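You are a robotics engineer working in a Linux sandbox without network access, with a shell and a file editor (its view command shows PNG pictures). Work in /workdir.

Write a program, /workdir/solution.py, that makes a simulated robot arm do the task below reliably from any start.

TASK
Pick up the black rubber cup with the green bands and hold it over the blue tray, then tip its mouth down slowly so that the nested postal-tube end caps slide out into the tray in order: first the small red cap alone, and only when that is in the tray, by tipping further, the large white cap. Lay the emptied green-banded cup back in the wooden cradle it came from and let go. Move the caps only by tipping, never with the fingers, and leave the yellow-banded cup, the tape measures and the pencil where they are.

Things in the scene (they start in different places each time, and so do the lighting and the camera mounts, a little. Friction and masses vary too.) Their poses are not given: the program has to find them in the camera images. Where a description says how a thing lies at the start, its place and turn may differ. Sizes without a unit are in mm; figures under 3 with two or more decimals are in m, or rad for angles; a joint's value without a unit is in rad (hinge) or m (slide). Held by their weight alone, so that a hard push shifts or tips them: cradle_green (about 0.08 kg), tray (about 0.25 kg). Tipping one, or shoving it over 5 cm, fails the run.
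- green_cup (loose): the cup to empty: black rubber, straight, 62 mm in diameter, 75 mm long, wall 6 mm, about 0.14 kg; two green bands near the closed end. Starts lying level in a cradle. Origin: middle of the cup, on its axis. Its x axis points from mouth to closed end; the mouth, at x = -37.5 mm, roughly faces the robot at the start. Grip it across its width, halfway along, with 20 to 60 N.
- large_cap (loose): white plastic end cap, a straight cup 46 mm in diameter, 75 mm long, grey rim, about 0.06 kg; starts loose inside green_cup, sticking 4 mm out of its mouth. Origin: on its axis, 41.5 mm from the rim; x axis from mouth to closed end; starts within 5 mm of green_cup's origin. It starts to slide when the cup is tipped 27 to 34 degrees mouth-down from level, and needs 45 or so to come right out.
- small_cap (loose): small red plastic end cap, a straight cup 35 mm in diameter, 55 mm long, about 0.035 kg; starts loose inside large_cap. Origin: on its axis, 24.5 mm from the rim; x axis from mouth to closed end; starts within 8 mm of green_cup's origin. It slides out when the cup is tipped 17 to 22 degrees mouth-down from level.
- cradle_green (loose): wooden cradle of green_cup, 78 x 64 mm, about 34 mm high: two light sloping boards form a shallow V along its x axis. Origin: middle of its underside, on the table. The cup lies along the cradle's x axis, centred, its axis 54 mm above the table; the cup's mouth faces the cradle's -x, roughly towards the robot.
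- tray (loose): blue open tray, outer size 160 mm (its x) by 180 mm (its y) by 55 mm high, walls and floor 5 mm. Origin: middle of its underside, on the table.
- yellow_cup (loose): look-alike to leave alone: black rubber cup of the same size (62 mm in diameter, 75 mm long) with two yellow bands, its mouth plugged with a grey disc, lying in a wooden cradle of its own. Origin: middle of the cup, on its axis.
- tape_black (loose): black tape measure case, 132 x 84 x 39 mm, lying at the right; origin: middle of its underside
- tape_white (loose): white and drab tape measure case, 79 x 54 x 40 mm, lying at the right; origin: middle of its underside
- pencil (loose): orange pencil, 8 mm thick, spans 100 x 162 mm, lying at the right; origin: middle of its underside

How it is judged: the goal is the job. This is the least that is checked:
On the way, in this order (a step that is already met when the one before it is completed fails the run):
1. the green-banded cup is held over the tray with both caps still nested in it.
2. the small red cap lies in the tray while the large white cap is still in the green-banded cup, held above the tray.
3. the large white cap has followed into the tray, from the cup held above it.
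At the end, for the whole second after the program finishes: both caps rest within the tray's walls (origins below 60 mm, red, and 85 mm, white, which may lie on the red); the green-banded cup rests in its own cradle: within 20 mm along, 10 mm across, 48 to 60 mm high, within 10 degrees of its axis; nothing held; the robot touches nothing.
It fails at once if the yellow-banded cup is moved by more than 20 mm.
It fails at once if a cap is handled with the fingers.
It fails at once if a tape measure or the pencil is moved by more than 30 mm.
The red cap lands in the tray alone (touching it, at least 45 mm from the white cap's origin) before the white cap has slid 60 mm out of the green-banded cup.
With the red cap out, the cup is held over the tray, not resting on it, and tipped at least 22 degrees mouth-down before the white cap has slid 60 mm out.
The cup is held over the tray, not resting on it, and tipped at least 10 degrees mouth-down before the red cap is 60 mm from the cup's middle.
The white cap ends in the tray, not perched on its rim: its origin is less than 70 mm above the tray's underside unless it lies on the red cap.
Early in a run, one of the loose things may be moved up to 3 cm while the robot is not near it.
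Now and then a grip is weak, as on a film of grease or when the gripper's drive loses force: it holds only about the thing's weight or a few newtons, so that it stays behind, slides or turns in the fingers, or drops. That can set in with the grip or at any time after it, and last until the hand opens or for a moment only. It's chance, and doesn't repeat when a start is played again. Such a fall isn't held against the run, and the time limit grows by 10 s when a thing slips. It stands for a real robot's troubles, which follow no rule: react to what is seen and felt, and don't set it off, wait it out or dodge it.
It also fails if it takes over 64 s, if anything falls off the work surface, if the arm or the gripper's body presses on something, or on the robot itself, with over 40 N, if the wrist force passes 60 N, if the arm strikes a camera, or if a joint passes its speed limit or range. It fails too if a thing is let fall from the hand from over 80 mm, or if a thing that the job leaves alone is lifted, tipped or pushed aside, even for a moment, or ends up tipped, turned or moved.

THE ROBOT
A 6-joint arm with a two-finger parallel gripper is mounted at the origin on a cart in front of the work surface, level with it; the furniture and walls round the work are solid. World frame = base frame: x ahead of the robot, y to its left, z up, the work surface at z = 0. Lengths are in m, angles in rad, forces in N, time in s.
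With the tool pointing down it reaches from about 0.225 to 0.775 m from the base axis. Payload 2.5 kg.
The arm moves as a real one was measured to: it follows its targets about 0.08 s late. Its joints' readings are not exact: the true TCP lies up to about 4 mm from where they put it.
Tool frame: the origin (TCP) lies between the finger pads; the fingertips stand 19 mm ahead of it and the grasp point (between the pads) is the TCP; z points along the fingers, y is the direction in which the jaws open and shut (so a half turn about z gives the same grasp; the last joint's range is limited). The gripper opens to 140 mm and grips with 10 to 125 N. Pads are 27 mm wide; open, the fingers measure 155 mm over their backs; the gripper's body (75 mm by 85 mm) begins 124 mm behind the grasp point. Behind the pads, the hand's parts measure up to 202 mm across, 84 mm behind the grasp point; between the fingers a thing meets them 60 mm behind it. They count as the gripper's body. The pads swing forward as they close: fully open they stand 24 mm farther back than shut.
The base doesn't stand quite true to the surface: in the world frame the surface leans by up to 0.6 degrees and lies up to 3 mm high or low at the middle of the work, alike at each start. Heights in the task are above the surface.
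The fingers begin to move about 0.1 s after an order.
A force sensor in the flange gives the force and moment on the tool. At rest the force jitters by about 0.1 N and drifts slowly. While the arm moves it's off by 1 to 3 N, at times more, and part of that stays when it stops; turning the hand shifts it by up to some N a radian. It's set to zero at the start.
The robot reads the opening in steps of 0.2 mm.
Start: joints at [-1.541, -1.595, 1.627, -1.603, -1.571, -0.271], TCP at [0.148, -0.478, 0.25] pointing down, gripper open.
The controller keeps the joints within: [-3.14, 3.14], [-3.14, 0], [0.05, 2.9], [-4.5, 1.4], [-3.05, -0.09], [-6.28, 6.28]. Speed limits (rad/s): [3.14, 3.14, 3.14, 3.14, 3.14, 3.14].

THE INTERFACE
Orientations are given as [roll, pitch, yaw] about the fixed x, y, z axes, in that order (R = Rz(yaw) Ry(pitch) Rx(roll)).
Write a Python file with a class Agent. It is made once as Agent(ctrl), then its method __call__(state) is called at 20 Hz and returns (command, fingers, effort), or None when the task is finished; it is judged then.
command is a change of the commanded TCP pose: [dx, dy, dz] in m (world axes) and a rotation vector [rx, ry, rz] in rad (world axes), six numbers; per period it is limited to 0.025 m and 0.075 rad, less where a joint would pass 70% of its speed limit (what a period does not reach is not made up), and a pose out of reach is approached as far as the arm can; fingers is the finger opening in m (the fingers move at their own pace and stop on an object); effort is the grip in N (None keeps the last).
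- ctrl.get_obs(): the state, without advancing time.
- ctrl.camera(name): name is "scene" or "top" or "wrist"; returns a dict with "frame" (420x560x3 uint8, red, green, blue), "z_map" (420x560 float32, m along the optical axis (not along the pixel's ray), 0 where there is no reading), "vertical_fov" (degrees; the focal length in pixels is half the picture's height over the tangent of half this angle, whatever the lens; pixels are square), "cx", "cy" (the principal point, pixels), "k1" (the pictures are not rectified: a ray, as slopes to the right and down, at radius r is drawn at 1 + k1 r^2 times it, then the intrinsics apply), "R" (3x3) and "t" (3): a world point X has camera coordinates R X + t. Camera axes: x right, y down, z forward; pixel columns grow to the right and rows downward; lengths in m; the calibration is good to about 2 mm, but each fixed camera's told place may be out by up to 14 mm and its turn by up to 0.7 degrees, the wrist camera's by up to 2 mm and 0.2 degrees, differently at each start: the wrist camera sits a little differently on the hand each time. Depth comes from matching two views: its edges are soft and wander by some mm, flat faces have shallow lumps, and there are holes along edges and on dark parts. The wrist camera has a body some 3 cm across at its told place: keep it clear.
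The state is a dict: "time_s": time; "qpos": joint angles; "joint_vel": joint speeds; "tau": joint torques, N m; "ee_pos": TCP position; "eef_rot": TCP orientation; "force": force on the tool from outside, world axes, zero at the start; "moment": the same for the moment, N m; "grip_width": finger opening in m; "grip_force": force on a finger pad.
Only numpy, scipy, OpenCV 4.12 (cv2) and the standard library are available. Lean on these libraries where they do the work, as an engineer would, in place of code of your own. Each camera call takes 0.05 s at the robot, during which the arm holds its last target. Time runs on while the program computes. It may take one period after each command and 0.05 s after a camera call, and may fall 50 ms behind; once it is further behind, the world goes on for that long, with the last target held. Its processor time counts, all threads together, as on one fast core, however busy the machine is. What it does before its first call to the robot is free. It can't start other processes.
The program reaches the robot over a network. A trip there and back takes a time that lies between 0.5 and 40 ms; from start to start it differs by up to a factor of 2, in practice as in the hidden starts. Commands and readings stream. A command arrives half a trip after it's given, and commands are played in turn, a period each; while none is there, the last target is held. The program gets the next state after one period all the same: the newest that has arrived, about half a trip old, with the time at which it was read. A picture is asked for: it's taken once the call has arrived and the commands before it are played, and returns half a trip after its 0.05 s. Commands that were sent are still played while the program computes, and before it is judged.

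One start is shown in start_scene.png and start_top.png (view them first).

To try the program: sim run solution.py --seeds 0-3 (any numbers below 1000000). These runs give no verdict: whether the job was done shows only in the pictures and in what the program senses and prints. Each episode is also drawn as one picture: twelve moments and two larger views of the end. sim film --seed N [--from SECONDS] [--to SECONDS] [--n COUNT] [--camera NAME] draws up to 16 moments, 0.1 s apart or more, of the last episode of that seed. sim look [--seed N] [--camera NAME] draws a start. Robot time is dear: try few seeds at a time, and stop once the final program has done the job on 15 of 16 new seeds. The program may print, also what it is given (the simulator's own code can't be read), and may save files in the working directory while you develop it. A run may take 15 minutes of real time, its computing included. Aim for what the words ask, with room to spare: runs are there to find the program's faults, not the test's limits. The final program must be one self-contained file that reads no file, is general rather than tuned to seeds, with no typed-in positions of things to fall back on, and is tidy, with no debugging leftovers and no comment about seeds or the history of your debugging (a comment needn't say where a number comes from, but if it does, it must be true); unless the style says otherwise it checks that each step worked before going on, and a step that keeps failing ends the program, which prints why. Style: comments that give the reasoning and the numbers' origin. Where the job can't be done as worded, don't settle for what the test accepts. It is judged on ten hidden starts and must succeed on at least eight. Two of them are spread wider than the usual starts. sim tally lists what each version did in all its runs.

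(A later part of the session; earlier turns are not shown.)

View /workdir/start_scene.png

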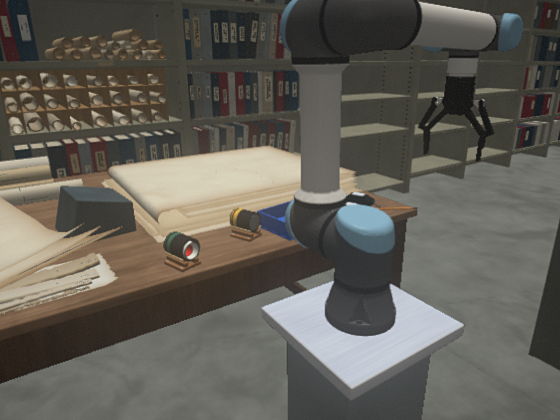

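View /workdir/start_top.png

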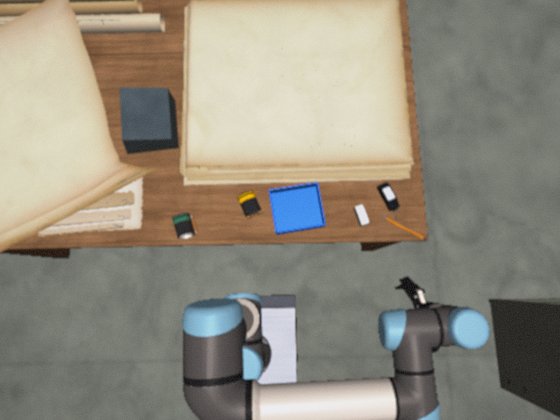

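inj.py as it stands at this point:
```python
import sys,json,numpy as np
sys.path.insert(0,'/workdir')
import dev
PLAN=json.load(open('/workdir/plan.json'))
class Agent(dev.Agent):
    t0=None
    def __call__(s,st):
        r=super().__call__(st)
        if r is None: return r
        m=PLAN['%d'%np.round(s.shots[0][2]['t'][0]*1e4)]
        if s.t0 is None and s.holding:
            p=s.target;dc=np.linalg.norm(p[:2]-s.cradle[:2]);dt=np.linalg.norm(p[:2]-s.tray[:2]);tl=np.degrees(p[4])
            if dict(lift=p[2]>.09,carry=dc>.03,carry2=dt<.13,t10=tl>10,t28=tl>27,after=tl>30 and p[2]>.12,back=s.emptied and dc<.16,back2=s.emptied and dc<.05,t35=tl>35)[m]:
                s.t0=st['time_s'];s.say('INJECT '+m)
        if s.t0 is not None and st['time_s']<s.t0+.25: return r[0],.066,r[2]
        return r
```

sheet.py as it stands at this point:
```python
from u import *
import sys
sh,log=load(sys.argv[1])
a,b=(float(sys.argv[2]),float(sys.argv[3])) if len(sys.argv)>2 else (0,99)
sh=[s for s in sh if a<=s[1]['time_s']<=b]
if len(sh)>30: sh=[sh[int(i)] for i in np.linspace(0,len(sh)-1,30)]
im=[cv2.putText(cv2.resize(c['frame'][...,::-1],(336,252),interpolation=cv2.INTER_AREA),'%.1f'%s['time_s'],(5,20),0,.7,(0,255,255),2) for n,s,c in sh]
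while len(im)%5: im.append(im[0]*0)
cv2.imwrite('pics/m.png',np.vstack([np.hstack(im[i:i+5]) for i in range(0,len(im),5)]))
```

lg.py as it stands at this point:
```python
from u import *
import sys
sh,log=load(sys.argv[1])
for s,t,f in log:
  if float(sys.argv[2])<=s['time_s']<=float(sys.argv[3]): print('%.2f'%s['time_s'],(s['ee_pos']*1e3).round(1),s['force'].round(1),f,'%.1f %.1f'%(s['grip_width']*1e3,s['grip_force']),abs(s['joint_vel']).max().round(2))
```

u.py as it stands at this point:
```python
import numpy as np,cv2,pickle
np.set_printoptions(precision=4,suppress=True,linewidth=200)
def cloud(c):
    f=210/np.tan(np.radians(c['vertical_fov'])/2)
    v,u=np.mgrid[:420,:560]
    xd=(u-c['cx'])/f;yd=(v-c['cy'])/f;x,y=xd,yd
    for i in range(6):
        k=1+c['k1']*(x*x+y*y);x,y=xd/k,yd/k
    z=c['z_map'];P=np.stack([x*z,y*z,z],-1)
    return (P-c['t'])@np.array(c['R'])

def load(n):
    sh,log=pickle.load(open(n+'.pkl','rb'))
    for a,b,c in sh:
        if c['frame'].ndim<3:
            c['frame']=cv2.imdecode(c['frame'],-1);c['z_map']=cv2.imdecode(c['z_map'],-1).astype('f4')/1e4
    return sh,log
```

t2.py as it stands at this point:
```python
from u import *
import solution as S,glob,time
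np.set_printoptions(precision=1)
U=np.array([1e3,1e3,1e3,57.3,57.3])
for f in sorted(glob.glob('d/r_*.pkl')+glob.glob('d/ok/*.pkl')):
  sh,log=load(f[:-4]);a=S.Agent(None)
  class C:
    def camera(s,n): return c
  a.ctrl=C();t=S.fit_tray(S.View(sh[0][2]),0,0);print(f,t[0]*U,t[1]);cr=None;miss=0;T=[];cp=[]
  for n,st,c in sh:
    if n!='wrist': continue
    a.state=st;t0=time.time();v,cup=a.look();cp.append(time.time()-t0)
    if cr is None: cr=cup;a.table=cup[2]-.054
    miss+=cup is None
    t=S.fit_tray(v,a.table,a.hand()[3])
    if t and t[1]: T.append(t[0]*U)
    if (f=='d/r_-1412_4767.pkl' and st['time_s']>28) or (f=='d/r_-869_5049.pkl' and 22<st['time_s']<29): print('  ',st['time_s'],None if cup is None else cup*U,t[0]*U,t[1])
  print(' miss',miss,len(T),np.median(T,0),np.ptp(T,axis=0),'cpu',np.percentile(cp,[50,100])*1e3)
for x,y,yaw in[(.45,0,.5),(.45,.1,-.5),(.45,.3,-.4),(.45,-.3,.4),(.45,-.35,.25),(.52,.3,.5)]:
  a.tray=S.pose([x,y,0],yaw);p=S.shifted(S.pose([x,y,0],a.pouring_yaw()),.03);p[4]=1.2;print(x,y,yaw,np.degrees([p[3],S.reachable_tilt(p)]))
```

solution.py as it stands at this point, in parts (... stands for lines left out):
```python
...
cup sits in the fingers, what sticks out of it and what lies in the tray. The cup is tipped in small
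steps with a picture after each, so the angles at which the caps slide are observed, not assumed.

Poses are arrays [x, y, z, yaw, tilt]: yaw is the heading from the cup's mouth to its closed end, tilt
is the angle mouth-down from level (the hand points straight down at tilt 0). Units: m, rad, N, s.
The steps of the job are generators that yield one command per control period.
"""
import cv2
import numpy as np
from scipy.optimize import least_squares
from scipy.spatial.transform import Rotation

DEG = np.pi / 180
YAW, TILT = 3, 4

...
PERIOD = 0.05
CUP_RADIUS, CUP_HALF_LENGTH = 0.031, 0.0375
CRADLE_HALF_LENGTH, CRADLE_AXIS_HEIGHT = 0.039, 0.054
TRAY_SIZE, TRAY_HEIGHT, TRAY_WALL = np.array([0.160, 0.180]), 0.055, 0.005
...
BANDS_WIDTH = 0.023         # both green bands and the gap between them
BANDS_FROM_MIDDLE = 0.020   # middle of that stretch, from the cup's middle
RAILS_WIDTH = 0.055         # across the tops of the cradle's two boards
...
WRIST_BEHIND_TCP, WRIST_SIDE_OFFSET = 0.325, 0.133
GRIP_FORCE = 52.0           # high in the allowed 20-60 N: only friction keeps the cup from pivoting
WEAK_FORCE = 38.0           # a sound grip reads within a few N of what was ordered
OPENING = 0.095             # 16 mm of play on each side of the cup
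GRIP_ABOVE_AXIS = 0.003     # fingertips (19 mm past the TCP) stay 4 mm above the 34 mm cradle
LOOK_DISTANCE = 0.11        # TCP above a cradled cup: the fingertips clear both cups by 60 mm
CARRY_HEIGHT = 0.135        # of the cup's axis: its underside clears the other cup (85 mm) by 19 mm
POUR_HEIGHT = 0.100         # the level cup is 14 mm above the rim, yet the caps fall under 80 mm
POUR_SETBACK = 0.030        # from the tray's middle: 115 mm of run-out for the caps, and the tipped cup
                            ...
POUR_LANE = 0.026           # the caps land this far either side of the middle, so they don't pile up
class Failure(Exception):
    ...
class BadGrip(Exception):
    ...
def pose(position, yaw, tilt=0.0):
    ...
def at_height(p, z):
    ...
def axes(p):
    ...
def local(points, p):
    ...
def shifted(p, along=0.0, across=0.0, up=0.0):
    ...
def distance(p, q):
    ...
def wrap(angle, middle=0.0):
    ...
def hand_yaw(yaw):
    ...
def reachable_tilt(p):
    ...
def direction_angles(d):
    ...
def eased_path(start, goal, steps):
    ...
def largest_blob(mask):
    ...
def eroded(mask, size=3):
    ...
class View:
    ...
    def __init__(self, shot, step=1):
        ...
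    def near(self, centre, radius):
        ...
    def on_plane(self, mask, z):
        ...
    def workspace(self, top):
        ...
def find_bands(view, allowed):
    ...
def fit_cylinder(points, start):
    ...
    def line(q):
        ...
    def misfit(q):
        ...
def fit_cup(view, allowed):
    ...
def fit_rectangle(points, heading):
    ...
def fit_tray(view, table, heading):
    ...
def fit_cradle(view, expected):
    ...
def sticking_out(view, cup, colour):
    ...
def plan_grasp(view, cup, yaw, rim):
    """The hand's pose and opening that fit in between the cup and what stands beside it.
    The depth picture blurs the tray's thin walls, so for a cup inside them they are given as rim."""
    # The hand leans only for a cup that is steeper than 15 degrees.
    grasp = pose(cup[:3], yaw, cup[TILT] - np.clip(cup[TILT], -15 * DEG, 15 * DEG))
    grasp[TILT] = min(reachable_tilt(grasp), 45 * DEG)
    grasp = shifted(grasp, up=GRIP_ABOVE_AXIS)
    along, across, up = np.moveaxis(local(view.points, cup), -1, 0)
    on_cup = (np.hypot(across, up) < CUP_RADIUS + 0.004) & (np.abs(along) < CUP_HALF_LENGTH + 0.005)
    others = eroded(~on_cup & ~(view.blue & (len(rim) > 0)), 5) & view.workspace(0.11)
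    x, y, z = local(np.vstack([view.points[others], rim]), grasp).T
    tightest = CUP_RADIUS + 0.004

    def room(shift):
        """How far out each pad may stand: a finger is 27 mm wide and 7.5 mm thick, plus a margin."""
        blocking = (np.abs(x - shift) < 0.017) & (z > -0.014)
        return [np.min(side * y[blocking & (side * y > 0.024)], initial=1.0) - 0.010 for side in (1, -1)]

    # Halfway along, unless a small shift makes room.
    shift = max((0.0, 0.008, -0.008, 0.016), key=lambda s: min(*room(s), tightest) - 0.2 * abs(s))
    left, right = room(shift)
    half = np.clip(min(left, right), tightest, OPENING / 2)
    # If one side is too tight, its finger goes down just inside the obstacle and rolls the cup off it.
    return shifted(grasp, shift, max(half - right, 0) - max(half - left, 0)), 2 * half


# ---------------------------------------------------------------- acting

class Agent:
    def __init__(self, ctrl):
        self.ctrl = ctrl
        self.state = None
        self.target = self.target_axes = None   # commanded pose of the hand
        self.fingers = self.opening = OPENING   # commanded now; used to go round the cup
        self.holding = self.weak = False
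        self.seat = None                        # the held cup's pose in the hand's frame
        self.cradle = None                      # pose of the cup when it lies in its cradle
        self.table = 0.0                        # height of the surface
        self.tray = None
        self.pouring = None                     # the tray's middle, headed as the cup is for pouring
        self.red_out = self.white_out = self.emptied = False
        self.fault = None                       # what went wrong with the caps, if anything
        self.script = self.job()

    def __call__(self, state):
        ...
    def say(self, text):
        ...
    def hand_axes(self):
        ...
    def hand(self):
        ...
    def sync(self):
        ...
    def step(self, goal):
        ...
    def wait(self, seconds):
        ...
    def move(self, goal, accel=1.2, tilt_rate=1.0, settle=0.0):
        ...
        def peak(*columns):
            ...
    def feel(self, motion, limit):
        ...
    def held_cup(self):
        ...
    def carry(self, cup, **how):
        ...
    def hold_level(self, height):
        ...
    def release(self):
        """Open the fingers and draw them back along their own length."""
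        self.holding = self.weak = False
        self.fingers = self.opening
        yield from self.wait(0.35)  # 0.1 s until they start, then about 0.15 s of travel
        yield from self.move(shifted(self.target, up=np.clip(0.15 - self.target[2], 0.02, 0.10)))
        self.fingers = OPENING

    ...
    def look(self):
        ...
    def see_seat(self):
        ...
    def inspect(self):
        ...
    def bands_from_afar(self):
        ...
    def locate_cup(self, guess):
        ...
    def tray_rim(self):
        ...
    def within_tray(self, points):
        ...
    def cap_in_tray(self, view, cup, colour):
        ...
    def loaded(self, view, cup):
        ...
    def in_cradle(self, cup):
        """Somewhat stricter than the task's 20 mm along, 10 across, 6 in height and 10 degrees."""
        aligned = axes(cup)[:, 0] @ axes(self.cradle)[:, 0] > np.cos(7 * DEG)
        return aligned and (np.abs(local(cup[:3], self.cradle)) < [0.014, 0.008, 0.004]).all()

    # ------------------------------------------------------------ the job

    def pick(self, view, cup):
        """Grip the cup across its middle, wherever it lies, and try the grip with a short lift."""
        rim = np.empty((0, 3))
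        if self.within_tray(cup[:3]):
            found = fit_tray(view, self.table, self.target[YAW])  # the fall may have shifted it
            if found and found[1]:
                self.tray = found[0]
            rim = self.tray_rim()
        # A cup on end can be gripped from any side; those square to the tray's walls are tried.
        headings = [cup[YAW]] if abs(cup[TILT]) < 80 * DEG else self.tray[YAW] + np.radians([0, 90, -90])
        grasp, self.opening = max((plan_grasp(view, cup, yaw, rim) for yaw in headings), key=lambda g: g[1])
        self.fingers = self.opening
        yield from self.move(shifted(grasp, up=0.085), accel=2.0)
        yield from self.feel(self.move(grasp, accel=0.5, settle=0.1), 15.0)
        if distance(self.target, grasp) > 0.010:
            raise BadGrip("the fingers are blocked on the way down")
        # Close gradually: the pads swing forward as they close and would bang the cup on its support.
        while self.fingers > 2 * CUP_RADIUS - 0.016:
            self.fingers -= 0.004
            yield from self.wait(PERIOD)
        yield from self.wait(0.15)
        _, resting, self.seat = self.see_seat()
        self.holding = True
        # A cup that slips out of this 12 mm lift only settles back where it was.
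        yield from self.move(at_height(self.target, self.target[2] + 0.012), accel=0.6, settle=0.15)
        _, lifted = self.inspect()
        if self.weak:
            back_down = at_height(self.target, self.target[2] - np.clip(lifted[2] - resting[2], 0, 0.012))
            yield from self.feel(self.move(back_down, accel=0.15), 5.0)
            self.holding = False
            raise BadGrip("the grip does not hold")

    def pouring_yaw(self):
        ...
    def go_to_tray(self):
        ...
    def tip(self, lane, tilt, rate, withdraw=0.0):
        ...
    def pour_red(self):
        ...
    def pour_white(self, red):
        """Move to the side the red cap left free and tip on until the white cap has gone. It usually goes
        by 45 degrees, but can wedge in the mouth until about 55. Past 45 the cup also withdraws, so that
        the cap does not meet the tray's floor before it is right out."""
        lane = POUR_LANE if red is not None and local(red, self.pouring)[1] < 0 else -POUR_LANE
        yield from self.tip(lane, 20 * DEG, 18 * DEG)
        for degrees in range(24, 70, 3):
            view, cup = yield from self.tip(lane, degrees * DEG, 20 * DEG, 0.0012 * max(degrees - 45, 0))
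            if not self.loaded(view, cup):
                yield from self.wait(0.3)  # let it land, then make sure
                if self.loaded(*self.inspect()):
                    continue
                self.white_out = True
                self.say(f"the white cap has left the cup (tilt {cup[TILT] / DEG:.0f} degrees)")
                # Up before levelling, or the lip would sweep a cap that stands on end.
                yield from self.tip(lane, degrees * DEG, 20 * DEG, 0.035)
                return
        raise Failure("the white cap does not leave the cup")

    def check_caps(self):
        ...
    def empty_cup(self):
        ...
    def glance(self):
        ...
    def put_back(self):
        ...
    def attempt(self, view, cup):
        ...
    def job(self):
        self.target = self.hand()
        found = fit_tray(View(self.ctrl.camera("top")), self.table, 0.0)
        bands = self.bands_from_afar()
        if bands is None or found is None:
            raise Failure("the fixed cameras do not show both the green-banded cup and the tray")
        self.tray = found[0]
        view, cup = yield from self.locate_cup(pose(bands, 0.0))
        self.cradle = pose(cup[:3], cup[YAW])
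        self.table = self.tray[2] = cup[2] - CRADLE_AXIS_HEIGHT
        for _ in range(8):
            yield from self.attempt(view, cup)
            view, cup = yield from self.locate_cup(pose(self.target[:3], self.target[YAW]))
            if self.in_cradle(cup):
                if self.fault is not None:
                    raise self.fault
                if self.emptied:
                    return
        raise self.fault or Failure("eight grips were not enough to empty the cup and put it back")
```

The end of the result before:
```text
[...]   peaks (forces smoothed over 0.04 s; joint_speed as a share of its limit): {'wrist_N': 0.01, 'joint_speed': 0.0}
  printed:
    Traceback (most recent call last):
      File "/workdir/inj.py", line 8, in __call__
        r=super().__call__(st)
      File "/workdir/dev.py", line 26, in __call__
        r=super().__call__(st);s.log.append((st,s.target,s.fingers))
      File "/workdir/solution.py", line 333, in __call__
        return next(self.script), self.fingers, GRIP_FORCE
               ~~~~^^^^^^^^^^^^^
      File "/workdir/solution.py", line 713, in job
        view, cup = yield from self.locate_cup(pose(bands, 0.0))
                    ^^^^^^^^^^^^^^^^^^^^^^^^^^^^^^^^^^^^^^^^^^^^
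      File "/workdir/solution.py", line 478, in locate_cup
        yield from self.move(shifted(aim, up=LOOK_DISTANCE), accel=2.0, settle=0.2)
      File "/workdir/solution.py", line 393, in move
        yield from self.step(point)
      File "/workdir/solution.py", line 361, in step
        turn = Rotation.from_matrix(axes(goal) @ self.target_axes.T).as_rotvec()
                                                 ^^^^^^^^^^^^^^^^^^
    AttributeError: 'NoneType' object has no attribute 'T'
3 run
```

```bash
cd /workdir; sed -i 's/^        self.target = self.hand()$/        self.sync()/' solution.py; grep -n "sync()" solution.py; sim run inj.py --seeds 7-9
```

```text
397:            self.sync()
707:        self.sync()
seed 7: stopped at 28.06 s: the force at the wrist passed 60 N (28.06 s)
  peaks (forces smoothed over 0.04 s; joint_speed as a share of its limit): {'wrist_N': 64.44, 'joint_speed': 0.59}
  printed:
     15.9 s  the red cap is in the tray (tilt 22 degrees)
     20.3 s  the white cap has left the cup (tilt 42 degrees)
     24.0 s  INJECT back
     24.1 s  the grip has lost its force
     24.4 s  the cup is not between the fingers
seed 8: ran (45.77 s, 0.75 s of it while the program computed)
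  peaks (forces smoothed over 0.04 s; joint_speed as a share of its limit): {'wrist_N': 46.47, 'joint_speed': 0.6}
  printed:
      7.4 s  INJECT carry
      7.5 s  the grip has lost its force
      7.8 s  the cup is not between the fingers
     10.8 s  the fingers are blocked on the way down
     14.5 s  the grip has lost its force
     15.5 s  the grip does not hold
     28.4 s  the red cap is in the tray (tilt 21 degrees)
     35.1 s  the white cap has left the cup (tilt 57 degrees)
     39.8 s  the cradle has moved by 7 mm
     43.6 s  done: both caps are in the tray and the cup is back in its cradle
    d/r_-869_5049 tray [516.2 288.9  -1.3 -15.7   0. ] cradle [541.  -35.   52.7   3.4   0. ]
    43.65 cpu16 cup[540.5 -35.5  52.7   3.3   0.2] seat[  -0.1   -0.1 -111.3][-0.   0.2] out[None, None] red wh g95.0/0
seed 9: ran (52.28 s, 0.69 s of it while the program computed)
  peaks (forces smoothed over 0.04 s; joint_speed as a share of its limit): {'wrist_N': 6.56, 'joint_speed': 0.59}
  printed:
      5.3 s  the grip has lost its force
      6.4 s  the grip does not hold
     19.3 s  the red cap is in the tray (tilt 19 degrees)
     23.3 s  the white cap has left the cup (tilt 39 degrees)
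     28.5 s  INJECT back2
     28.7 s  the grip has lost its force
     29.0 s  the cup is not between the fingers
     45.4 s  the cradle has moved by 7 mm
     50.2 s  done: both caps are in the tray and the cup is back in its cradle
    d/r_-1417_4877 tray [493.5  85.6   1.7   0.3   0. ] cradle [ 505.5 -347.    55.7   12.1    0. ]
    50.23 cpu14 cup[ 505.1 -347.8   58.7   13.1   -0. ] seat[   0.4   -0.6 -105.2][-0.2 -0. ] out[None, None] red wh g95.0/0
seed 7 drawn, picture: /workdir/pics/film_33_7.png
seed 8 drawn, picture: /workdir/pics/film_33_8.png
seed 9 drawn, picture: /workdir/pics/film_33_9.png
3 run
```

```bash
cd /workdir; sim film --seed 7 --from 24.2 --to 28.05 --n 12 --camera wrist; python3 sheet.py d/r_-869_5049 7.3 16; python3 lg.py d/r_-869_5049 10.3 11.2; sed -n 7,16p d/r_-869_5049.txt; tail -n 14 d/r_-1417_4877.txt; ls pics/part*
```

View /workdir/pics/m.png

View /workdir/pics/part_2_7.png

```text
picture: /workdir/pics/part_2_7.png
10.34 [544.1  42.6 106.1] [ 0.4 10.6  0.6] 0.07 69.9 0.0 0.24
10.39 [544.1  42.6 101. ] [ 0.2 11.9  0.5] 0.07 69.9 0.0 0.28
10.44 [544.   42.6  95.2] [-0.3 10.8  0.7] 0.07 69.9 0.0 0.32
10.49 [544.   42.6  88.9] [-0.9 10.8 -0.6] 0.07 69.9 0.0 0.34
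10.54 [544.   42.6  82.1] [-0.5 11.3  0.2] 0.07 69.9 0.0 0.35
10.59 [544.   42.6  75.2] [ 0.1 11.   0.5] 0.07 69.9 0.0 0.36
10.64 [544.   42.6  68.2] [ 0.1 10.8  0.9] 0.07 69.9 0.0 0.36
10.69 [543.9  42.6  61.4] [-0.6 11.9  0.3] 0.07 69.9 0.0 0.34
10.74 [543.9  42.6  55. ] [-3.2  6.  21. ] 0.07 70.2 12.5 0.36
10.79 [544.6  39.5  51.8] [-15.7 -17.2  45.4] 0.07 70.2 25.5 0.09
10.84 [544.4  39.7  53.3] [-7.3  2.8 16.4] 0.07 70.2 8.0 0.17
10.89 [544.3  41.5  55. ] [-4.   9.1  7.2] 0.07 70.2 3.2 0.06
10.94 [544.2  42.1  55.5] [-3.   8.8  6. ] 0.07 70.2 2.8 0.01
10.99 [544.1  42.2  55.5] [-2.1  8.3  6.2] 0.07 70.2 2.9 0.0
11.04 [544.1  42.2  55.5] [-2.3  8.5  6.7] 0.07 70.2 3.1 0.0
11.09 [544.1  42.2  55.5] [-2.3  8.3  6.7] 0.07 70.2 3.1 0.0
11.14 [544.1  42.2  55.5] [-2.   8.3  6.5] 0.07 70.2 3.1 0.0
11.19 [544.1  42.2  55.5] [-1.7  8.4  5.6] 0.07 70.2 2.7 0.02
INJECT carry
the grip has lost its force
the cup is not between the fingers
8.82 cpu16 cup[544.4  35.4  29.8  -0.7   0.3] seat[  11.9 -121.9 -134.2][0.9 0.3] out[None, 10] red wh g95.0/0
9.63 cpu16 cup[543.8  35.3  29.2  -1.1   0.1] seat[  -0.6    0.  -134.8][-0.4  0.1] out[None, 10] red wh g95.0/0
the fingers are blocked on the way down
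12.19 cpu14 cup[543.7  35.3  29.2  -1.1   0.3] seat[  -0.1   -7.3 -134.9][-0.   0.3] out[None, 10] red wh g95.0/0
12.60 cpu17 cup[543.7  35.2  29.2  -1.3   0.4] seat[  -0.1   -0.1 -134.8][-0.2  0.4] out[None, 10] red wh g95.0/0
14.37 cpu14 cup[544.1  37.6  29.   -1.6   0.4] seat[  8.   -1.  -12.7][-0.2  0.3] out[None, 10] red wh g58.9/53
the grip has lost its force
30.24 no cup
32.41 no cup
34.58 no cup
35.68 no cup
37.85 cpu17 cup[ 567.7 -326.6   49.     0.4  -65.2] seat[ -23.   -26.3 -102.4][ 90.3 -95.2] out[None, None] red wh g95.0/0
38.41 cpu21 cup[ 567.6 -326.8   48.9   -0.4  -65.9] seat[  -2.4   -0.2 -114.7][ 89.6 -95.9] out[None, None] red wh g95.0/0
42.42 cpu15 cup[ 568.3 -326.7   49.5   -5.8  -63.5] seat[ 0.3  0.2 -2.5][ -5.4 -33.9] out[None, None] red wh g63.0/52
42.98 cpu17 cup[ 568.1 -326.5   60.6   -4.5  -64. ] seat[ 0.6  0.3 -3. ][ -4.  -34.4] out[None, None] red wh g63.0/52
45.39 cpu17 cup[ 573.4 -343.7  136.4    1.7   -0.1] seat[ 1.7  0.4 -3.5][ -1.7 -34.1] out[None, None] red wh g63.0/52
the cradle has moved by 7 mm
46.20 cpu16 cup[ 506.4 -346.8   95.4   10.2   -0.3] seat[ 1.2  0.2 -3.2][ -1.9 -34.3] out[None, None] red wh g63.0/52
49.56 cpu14 cup[ 504.5 -347.4   58.2   13.3   -0.2] seat[  51.2   -0.  -105.8][ 1.2 -0.2] out[None, None] red wh g95.0/0
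50.23 cpu14 cup[ 505.1 -347.8   58.7   13.1   -0. ] seat[   0.4   -0.6 -105.2][-0.2 -0. ] out[None, None] red wh g95.0/0
done: both caps are in the tray and the cup is back in its cradle
pics/part_0_1.png
pics/part_1_6.png
pics/part_2_7.png
```

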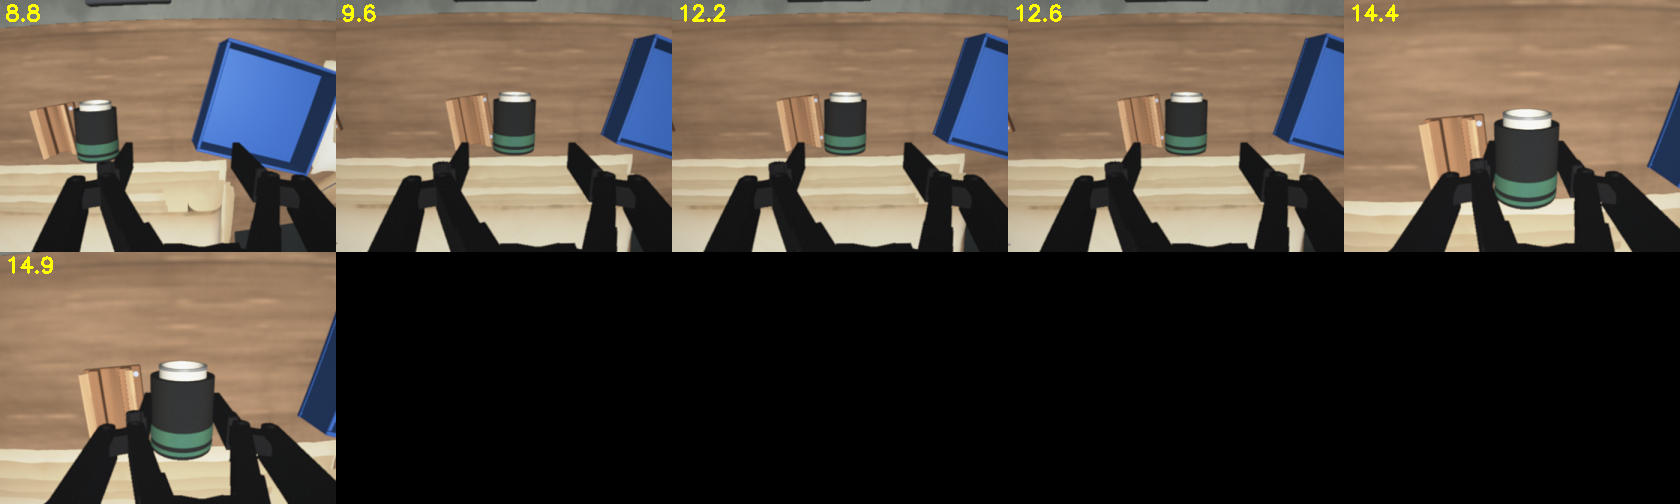

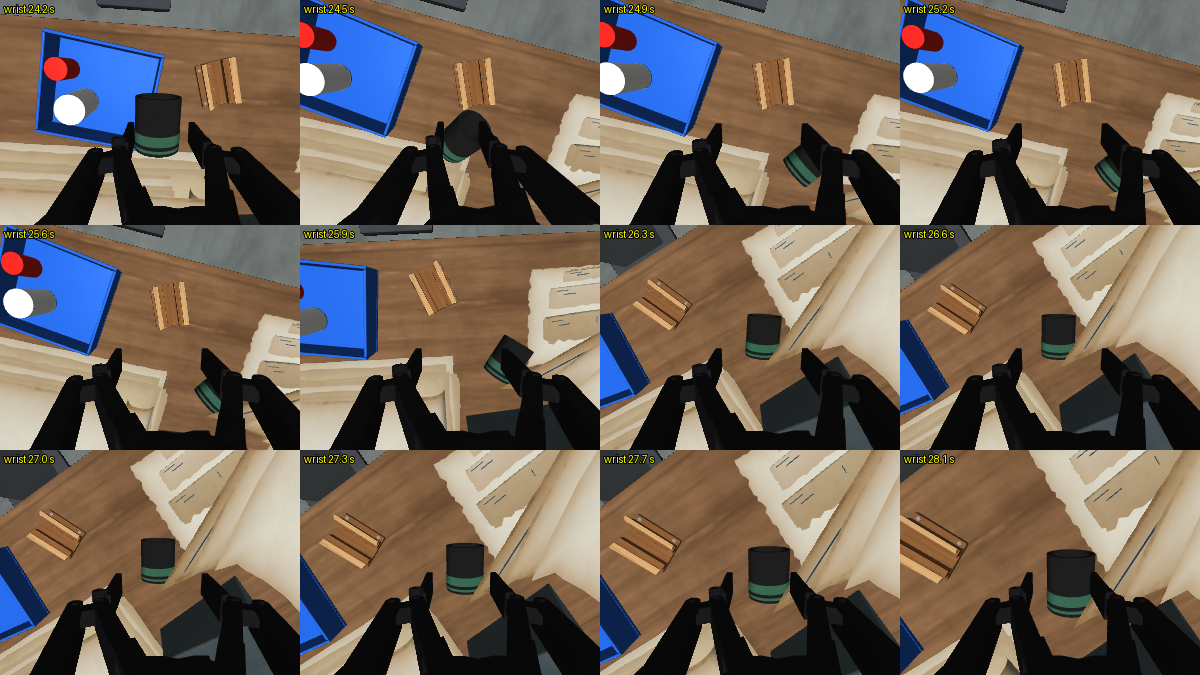

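```bash
cd /workdir; cp edh.py ed.py; cat >> ed.py <<'E'
blk("    tightest = CUP","\n\n# ---------------------------------------------------------------- acting",'''    tightest = CUP_RADIUS + 0.005

    def room(shift, rise):
        """How far out each pad may stand: a finger is 27 mm wide and 7.5 mm thick, plus a margin."""
        blocking = (np.abs(x - shift) < 0.017) & (z - rise > -0.016)
        return [np.min(side * y[blocking & (side * y > 0.024)], initial=1.0) - 0.010 for side in (1, -1)]

    def merit(offset):
        return min(*room(*offset), tightest) - 0.2 * np.abs(offset).sum()

    # Halfway along and at full depth, unless a small offset makes room.
    shift, rise = max(product((0.0, 0.008, -0.008, 0.016, -0.016), (0.0, 0.008)), key=merit)
    left, right = room(shift, rise)
    half = np.clip(min(left, right), tightest, OPENING / 2)
    # If one side is still too tight, its finger goes down just inside the obstacle.
    return shifted(grasp, shift, max(half - right, 0) - max(half - left, 0), rise), 2 * half
''')
rep("import cv2\n","from itertools import product\n\nimport cv2\n")
blk("        self.fingers = self.opening\n        yield from self.move(shifted(grasp","        # Close gradually","        yield from self.reach_round(cup, grasp)\n")
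rep("    def pick(self",'''    def reach_round(self, cup, grasp):
        """Lower the open fingers on either side of the cup."""
        self.fingers = self.opening
        yield from self.move(shifted(grasp, up=0.085), accel=2.0)
        accel = 0.5
        if self.opening < OPENING - 0.010:
            # A tight fit. The lagging arm runs on after a touch, so creep from the cup's top downwards.
            yield from self.feel(self.move(shifted(grasp, up=0.050), accel=accel, settle=0.1), 12.0)
            accel = 0.06
        yield from self.feel(self.move(grasp, accel=accel, settle=0.1), 12.0)
        _, aside, above = local(self.target[:3], pose(cup[:3], *grasp[YAW:]))
        if above > 0.014:  # the fingertips are not 5 mm past the cup's widest part
            if abs(aside) > 0.001:  # the blocked finger can roll the cup off what it lies against
                yield from self.move(shifted(self.target, 0.0, np.copysign(0.018, aside), 0.002), accel=0.1)
            raise BadGrip("the fingers are blocked on the way down")

    def pick(self''')
rep("[0.014, 0.008, 0.004]","[0.014, 0.008, 0.0045]")
rep("until about 55.","until nearly 60.")
open('solution.py','w').write(s)
E
python3 ed.py; cat > t4.py <<'E'
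from u import *
import solution as S,glob
for f in sorted(glob.glob('d/r_*.pkl')+glob.glob('d/ok/*.pkl')):
  sh,log=load(f[:-4]);a=S.Agent(None)
  class C:
    def camera(s,n): return c
  a.ctrl=C()
  for n,st,c in sh:
    if n=='wrist' and st['grip_width']>.09:
      a.state=st;v,cup=a.look()
      if cup is not None: g,o=S.plan_grasp(v,cup,cup[3],np.empty((0,3)));print(f,st['time_s'],S.local(g[:3],cup)*1e3,round(o,3))
E
python3 t4.py; rm d/r_*; sim run inj.py --seeds 7-8
```

```text
d/ok/r_-1034_4947.pkl 3.0083 [0.0047 0.     3.    ] 0.095
d/ok/r_-1034_4947.pkl 3.5083 [0.0019 0.     3.    ] 0.095
d/ok/r_-1034_4947.pkl 25.6333 [ 0.0258 -0.      2.9999] 0.095
d/ok/r_-1034_4947.pkl 25.9917 [0.024  0.     2.9999] 0.095
d/ok/r_-1077_5014.pkl 4.0083 [-0.0056  0.      3.    ] 0.095
d/ok/r_-1077_5014.pkl 4.7083 [0.0146 0.     3.    ] 0.095
d/ok/r_-1077_5014.pkl 26.5333 [0.019  0.     2.9999] 0.095
d/ok/r_-1077_5014.pkl 26.8833 [0.0116 0.     3.    ] 0.095
d/ok/r_-1412_4767.pkl 3.8083 [0.008 0.    3.   ] 0.095
d/ok/r_-1412_4767.pkl 4.4583 [ 0.0168 -0.      3.    ] 0.095
d/ok/r_-1412_4767.pkl 27.025 [0.0241 0.     2.9999] 0.093
d/ok/r_-1412_4767.pkl 27.3833 [ 0.0184 -0.      2.9999] 0.095
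d/ok/r_-1417_4877.pkl 2.5583 [-0.0017  0.      3.    ] 0.095
d/ok/r_-1417_4877.pkl 3.1167 [-0.016 -0.     3.   ] 0.09
d/ok/r_-1417_4877.pkl 25.7833 [-0.0089 -0.      3.    ] 0.095
d/ok/r_-1417_4877.pkl 26.0917 [-0.0163 -0.      3.    ] 0.095
d/ok/r_-1450_4700.pkl 2.9083 [-0.0046  0.      3.    ] 0.095
d/ok/r_-1450_4700.pkl 3.6083 [ 0.001 -0.     3.   ] 0.095
d/ok/r_-1450_4700.pkl 26.5083 [-0.0069  0.      3.    ] 0.095
d/ok/r_-1450_4700.pkl 26.8083 [-0.0074  0.      3.    ] 0.095
d/ok/r_-869_5049.pkl 3.0583 [-0.0235 -0.      2.9999] 0.095
d/ok/r_-869_5049.pkl 3.5667 [-0.0026 -0.      3.    ] 0.095
d/ok/r_-869_5049.pkl 26.6917 [-0.0112  0.      3.    ] 0.095
d/ok/r_-869_5049.pkl 27.05 [-0.0007  0.      3.    ] 0.094
d/r_-1417_4877.pkl 2.5583 [-0.0017  0.      3.    ] 0.095
d/r_-1417_4877.pkl 3.1167 [-0.0032  0.      3.    ] 0.09
d/r_-1417_4877.pkl 7.8 [-0.0035  0.      3.    ] 0.095
d/r_-1417_4877.pkl 8.1083 [-0.013  0.     3.   ] 0.095
d/r_-1417_4877.pkl 37.85 [-1.7481 -0.      2.4381] 0.095
d/r_-1417_4877.pkl 38.4083 [-1.778   0.      2.4164] 0.095
d/r_-1417_4877.pkl 49.5583 [-0.0116 -0.      3.    ] 0.095
d/r_-1417_4877.pkl 50.225 [-0.0008 -0.      3.    ] 0.094
d/r_-869_5049.pkl 3.0583 [-0.0235  0.      2.9999] 0.095
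d/r_-869_5049.pkl 3.5667 [-0.0024  0.      3.    ] 0.095
d/r_-869_5049.pkl 8.8167 [0.016 7.497 3.   ] 0.072
d/r_-869_5049.pkl 9.6333 [0.0073 8.3889 3.    ] 0.072
d/r_-869_5049.pkl 12.1917 [0.0152 6.3233 3.    ] 0.072
d/r_-869_5049.pkl 12.6 [0.0197 6.8348 2.9999] 0.072
d/r_-869_5049.pkl 16.9833 [0.0074 1.187  3.    ] 0.072
d/r_-869_5049.pkl 17.3917 [0.001  1.3546 3.    ] 0.072
d/r_-869_5049.pkl 43.2917 [-0.0075  0.      3.    ] 0.095
d/r_-869_5049.pkl 43.65 [0.0086 0.     3.    ] 0.095
seed 7: ran (65.15 s, 0.68 s of it while the program computed)
  peaks (forces smoothed over 0.04 s; joint_speed as a share of its limit): {'wrist_N': 32.29, 'joint_speed': 0.59}
  printed:
     15.9 s  the red cap is in the tray (tilt 22 degrees)
     20.3 s  the white cap has left the cup (tilt 42 degrees)
     24.0 s  INJECT back
     24.1 s  the grip has lost its force
     24.4 s  the cup is not between the fingers
     30.1 s  the fingers are blocked on the way down
     35.3 s  the fingers are blocked on the way down
     40.5 s  the fingers are blocked on the way down
     45.7 s  the fingers are blocked on the way down
     50.9 s  the fingers are blocked on the way down
     56.0 s  the fingers are blocked on the way down
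     61.2 s  the fingers are blocked on the way down
     63.1 s  failed: eight grips were not enough to empty the cup and put it back
    d/r_-1412_4767 tray [493.6   7.5  -2.9  -8.1   0. ] cradle [467.2 208.8  51.1  18.    0. ]
    63.12 cpu15 cup[608.7 341.5  27.4 -29.8   1.1] seat[   0.6    0.  -136.5][-0.6  1.1] out[None, None] red wh g95.0/0
seed 8: ran (50.2 s, 0.68 s of it while the program computed)
  peaks (forces smoothed over 0.04 s; joint_speed as a share of its limit): {'wrist_N': 27.99, 'joint_speed': 0.6}
  printed:
      7.4 s  INJECT carry
      7.5 s  the grip has lost its force
      7.8 s  the cup is not between the fingers
     12.9 s  the fingers are blocked on the way down
     17.3 s  the grip has lost its force
     17.5 s  the cup has moved in the fingers by 4 mm, 0 degrees
     18.1 s  the grip does not hold
     33.0 s  the red cap is in the tray (tilt 21 degrees)
     39.2 s  the white cap has left the cup (tilt 54 degrees)
     48.1 s  done: both caps are in the tray and the cup is back in its cradle
    d/r_-869_5049 tray [516.1 288.8  -1.3 -15.6   0. ] cradle [540.4 -27.6  52.7  11.2   0. ]
    48.15 cpu14 cup[540.9 -31.5  53.6   9.3   0.1] seat[  -0.1    0.1 -110.4][-0.3  0.1] out[None, None] red wh g95.0/0
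seed 7 drawn, picture: /workdir/pics/film_35_7.png
seed 8 drawn, picture: /workdir/pics/film_35_8.png
2 run
```

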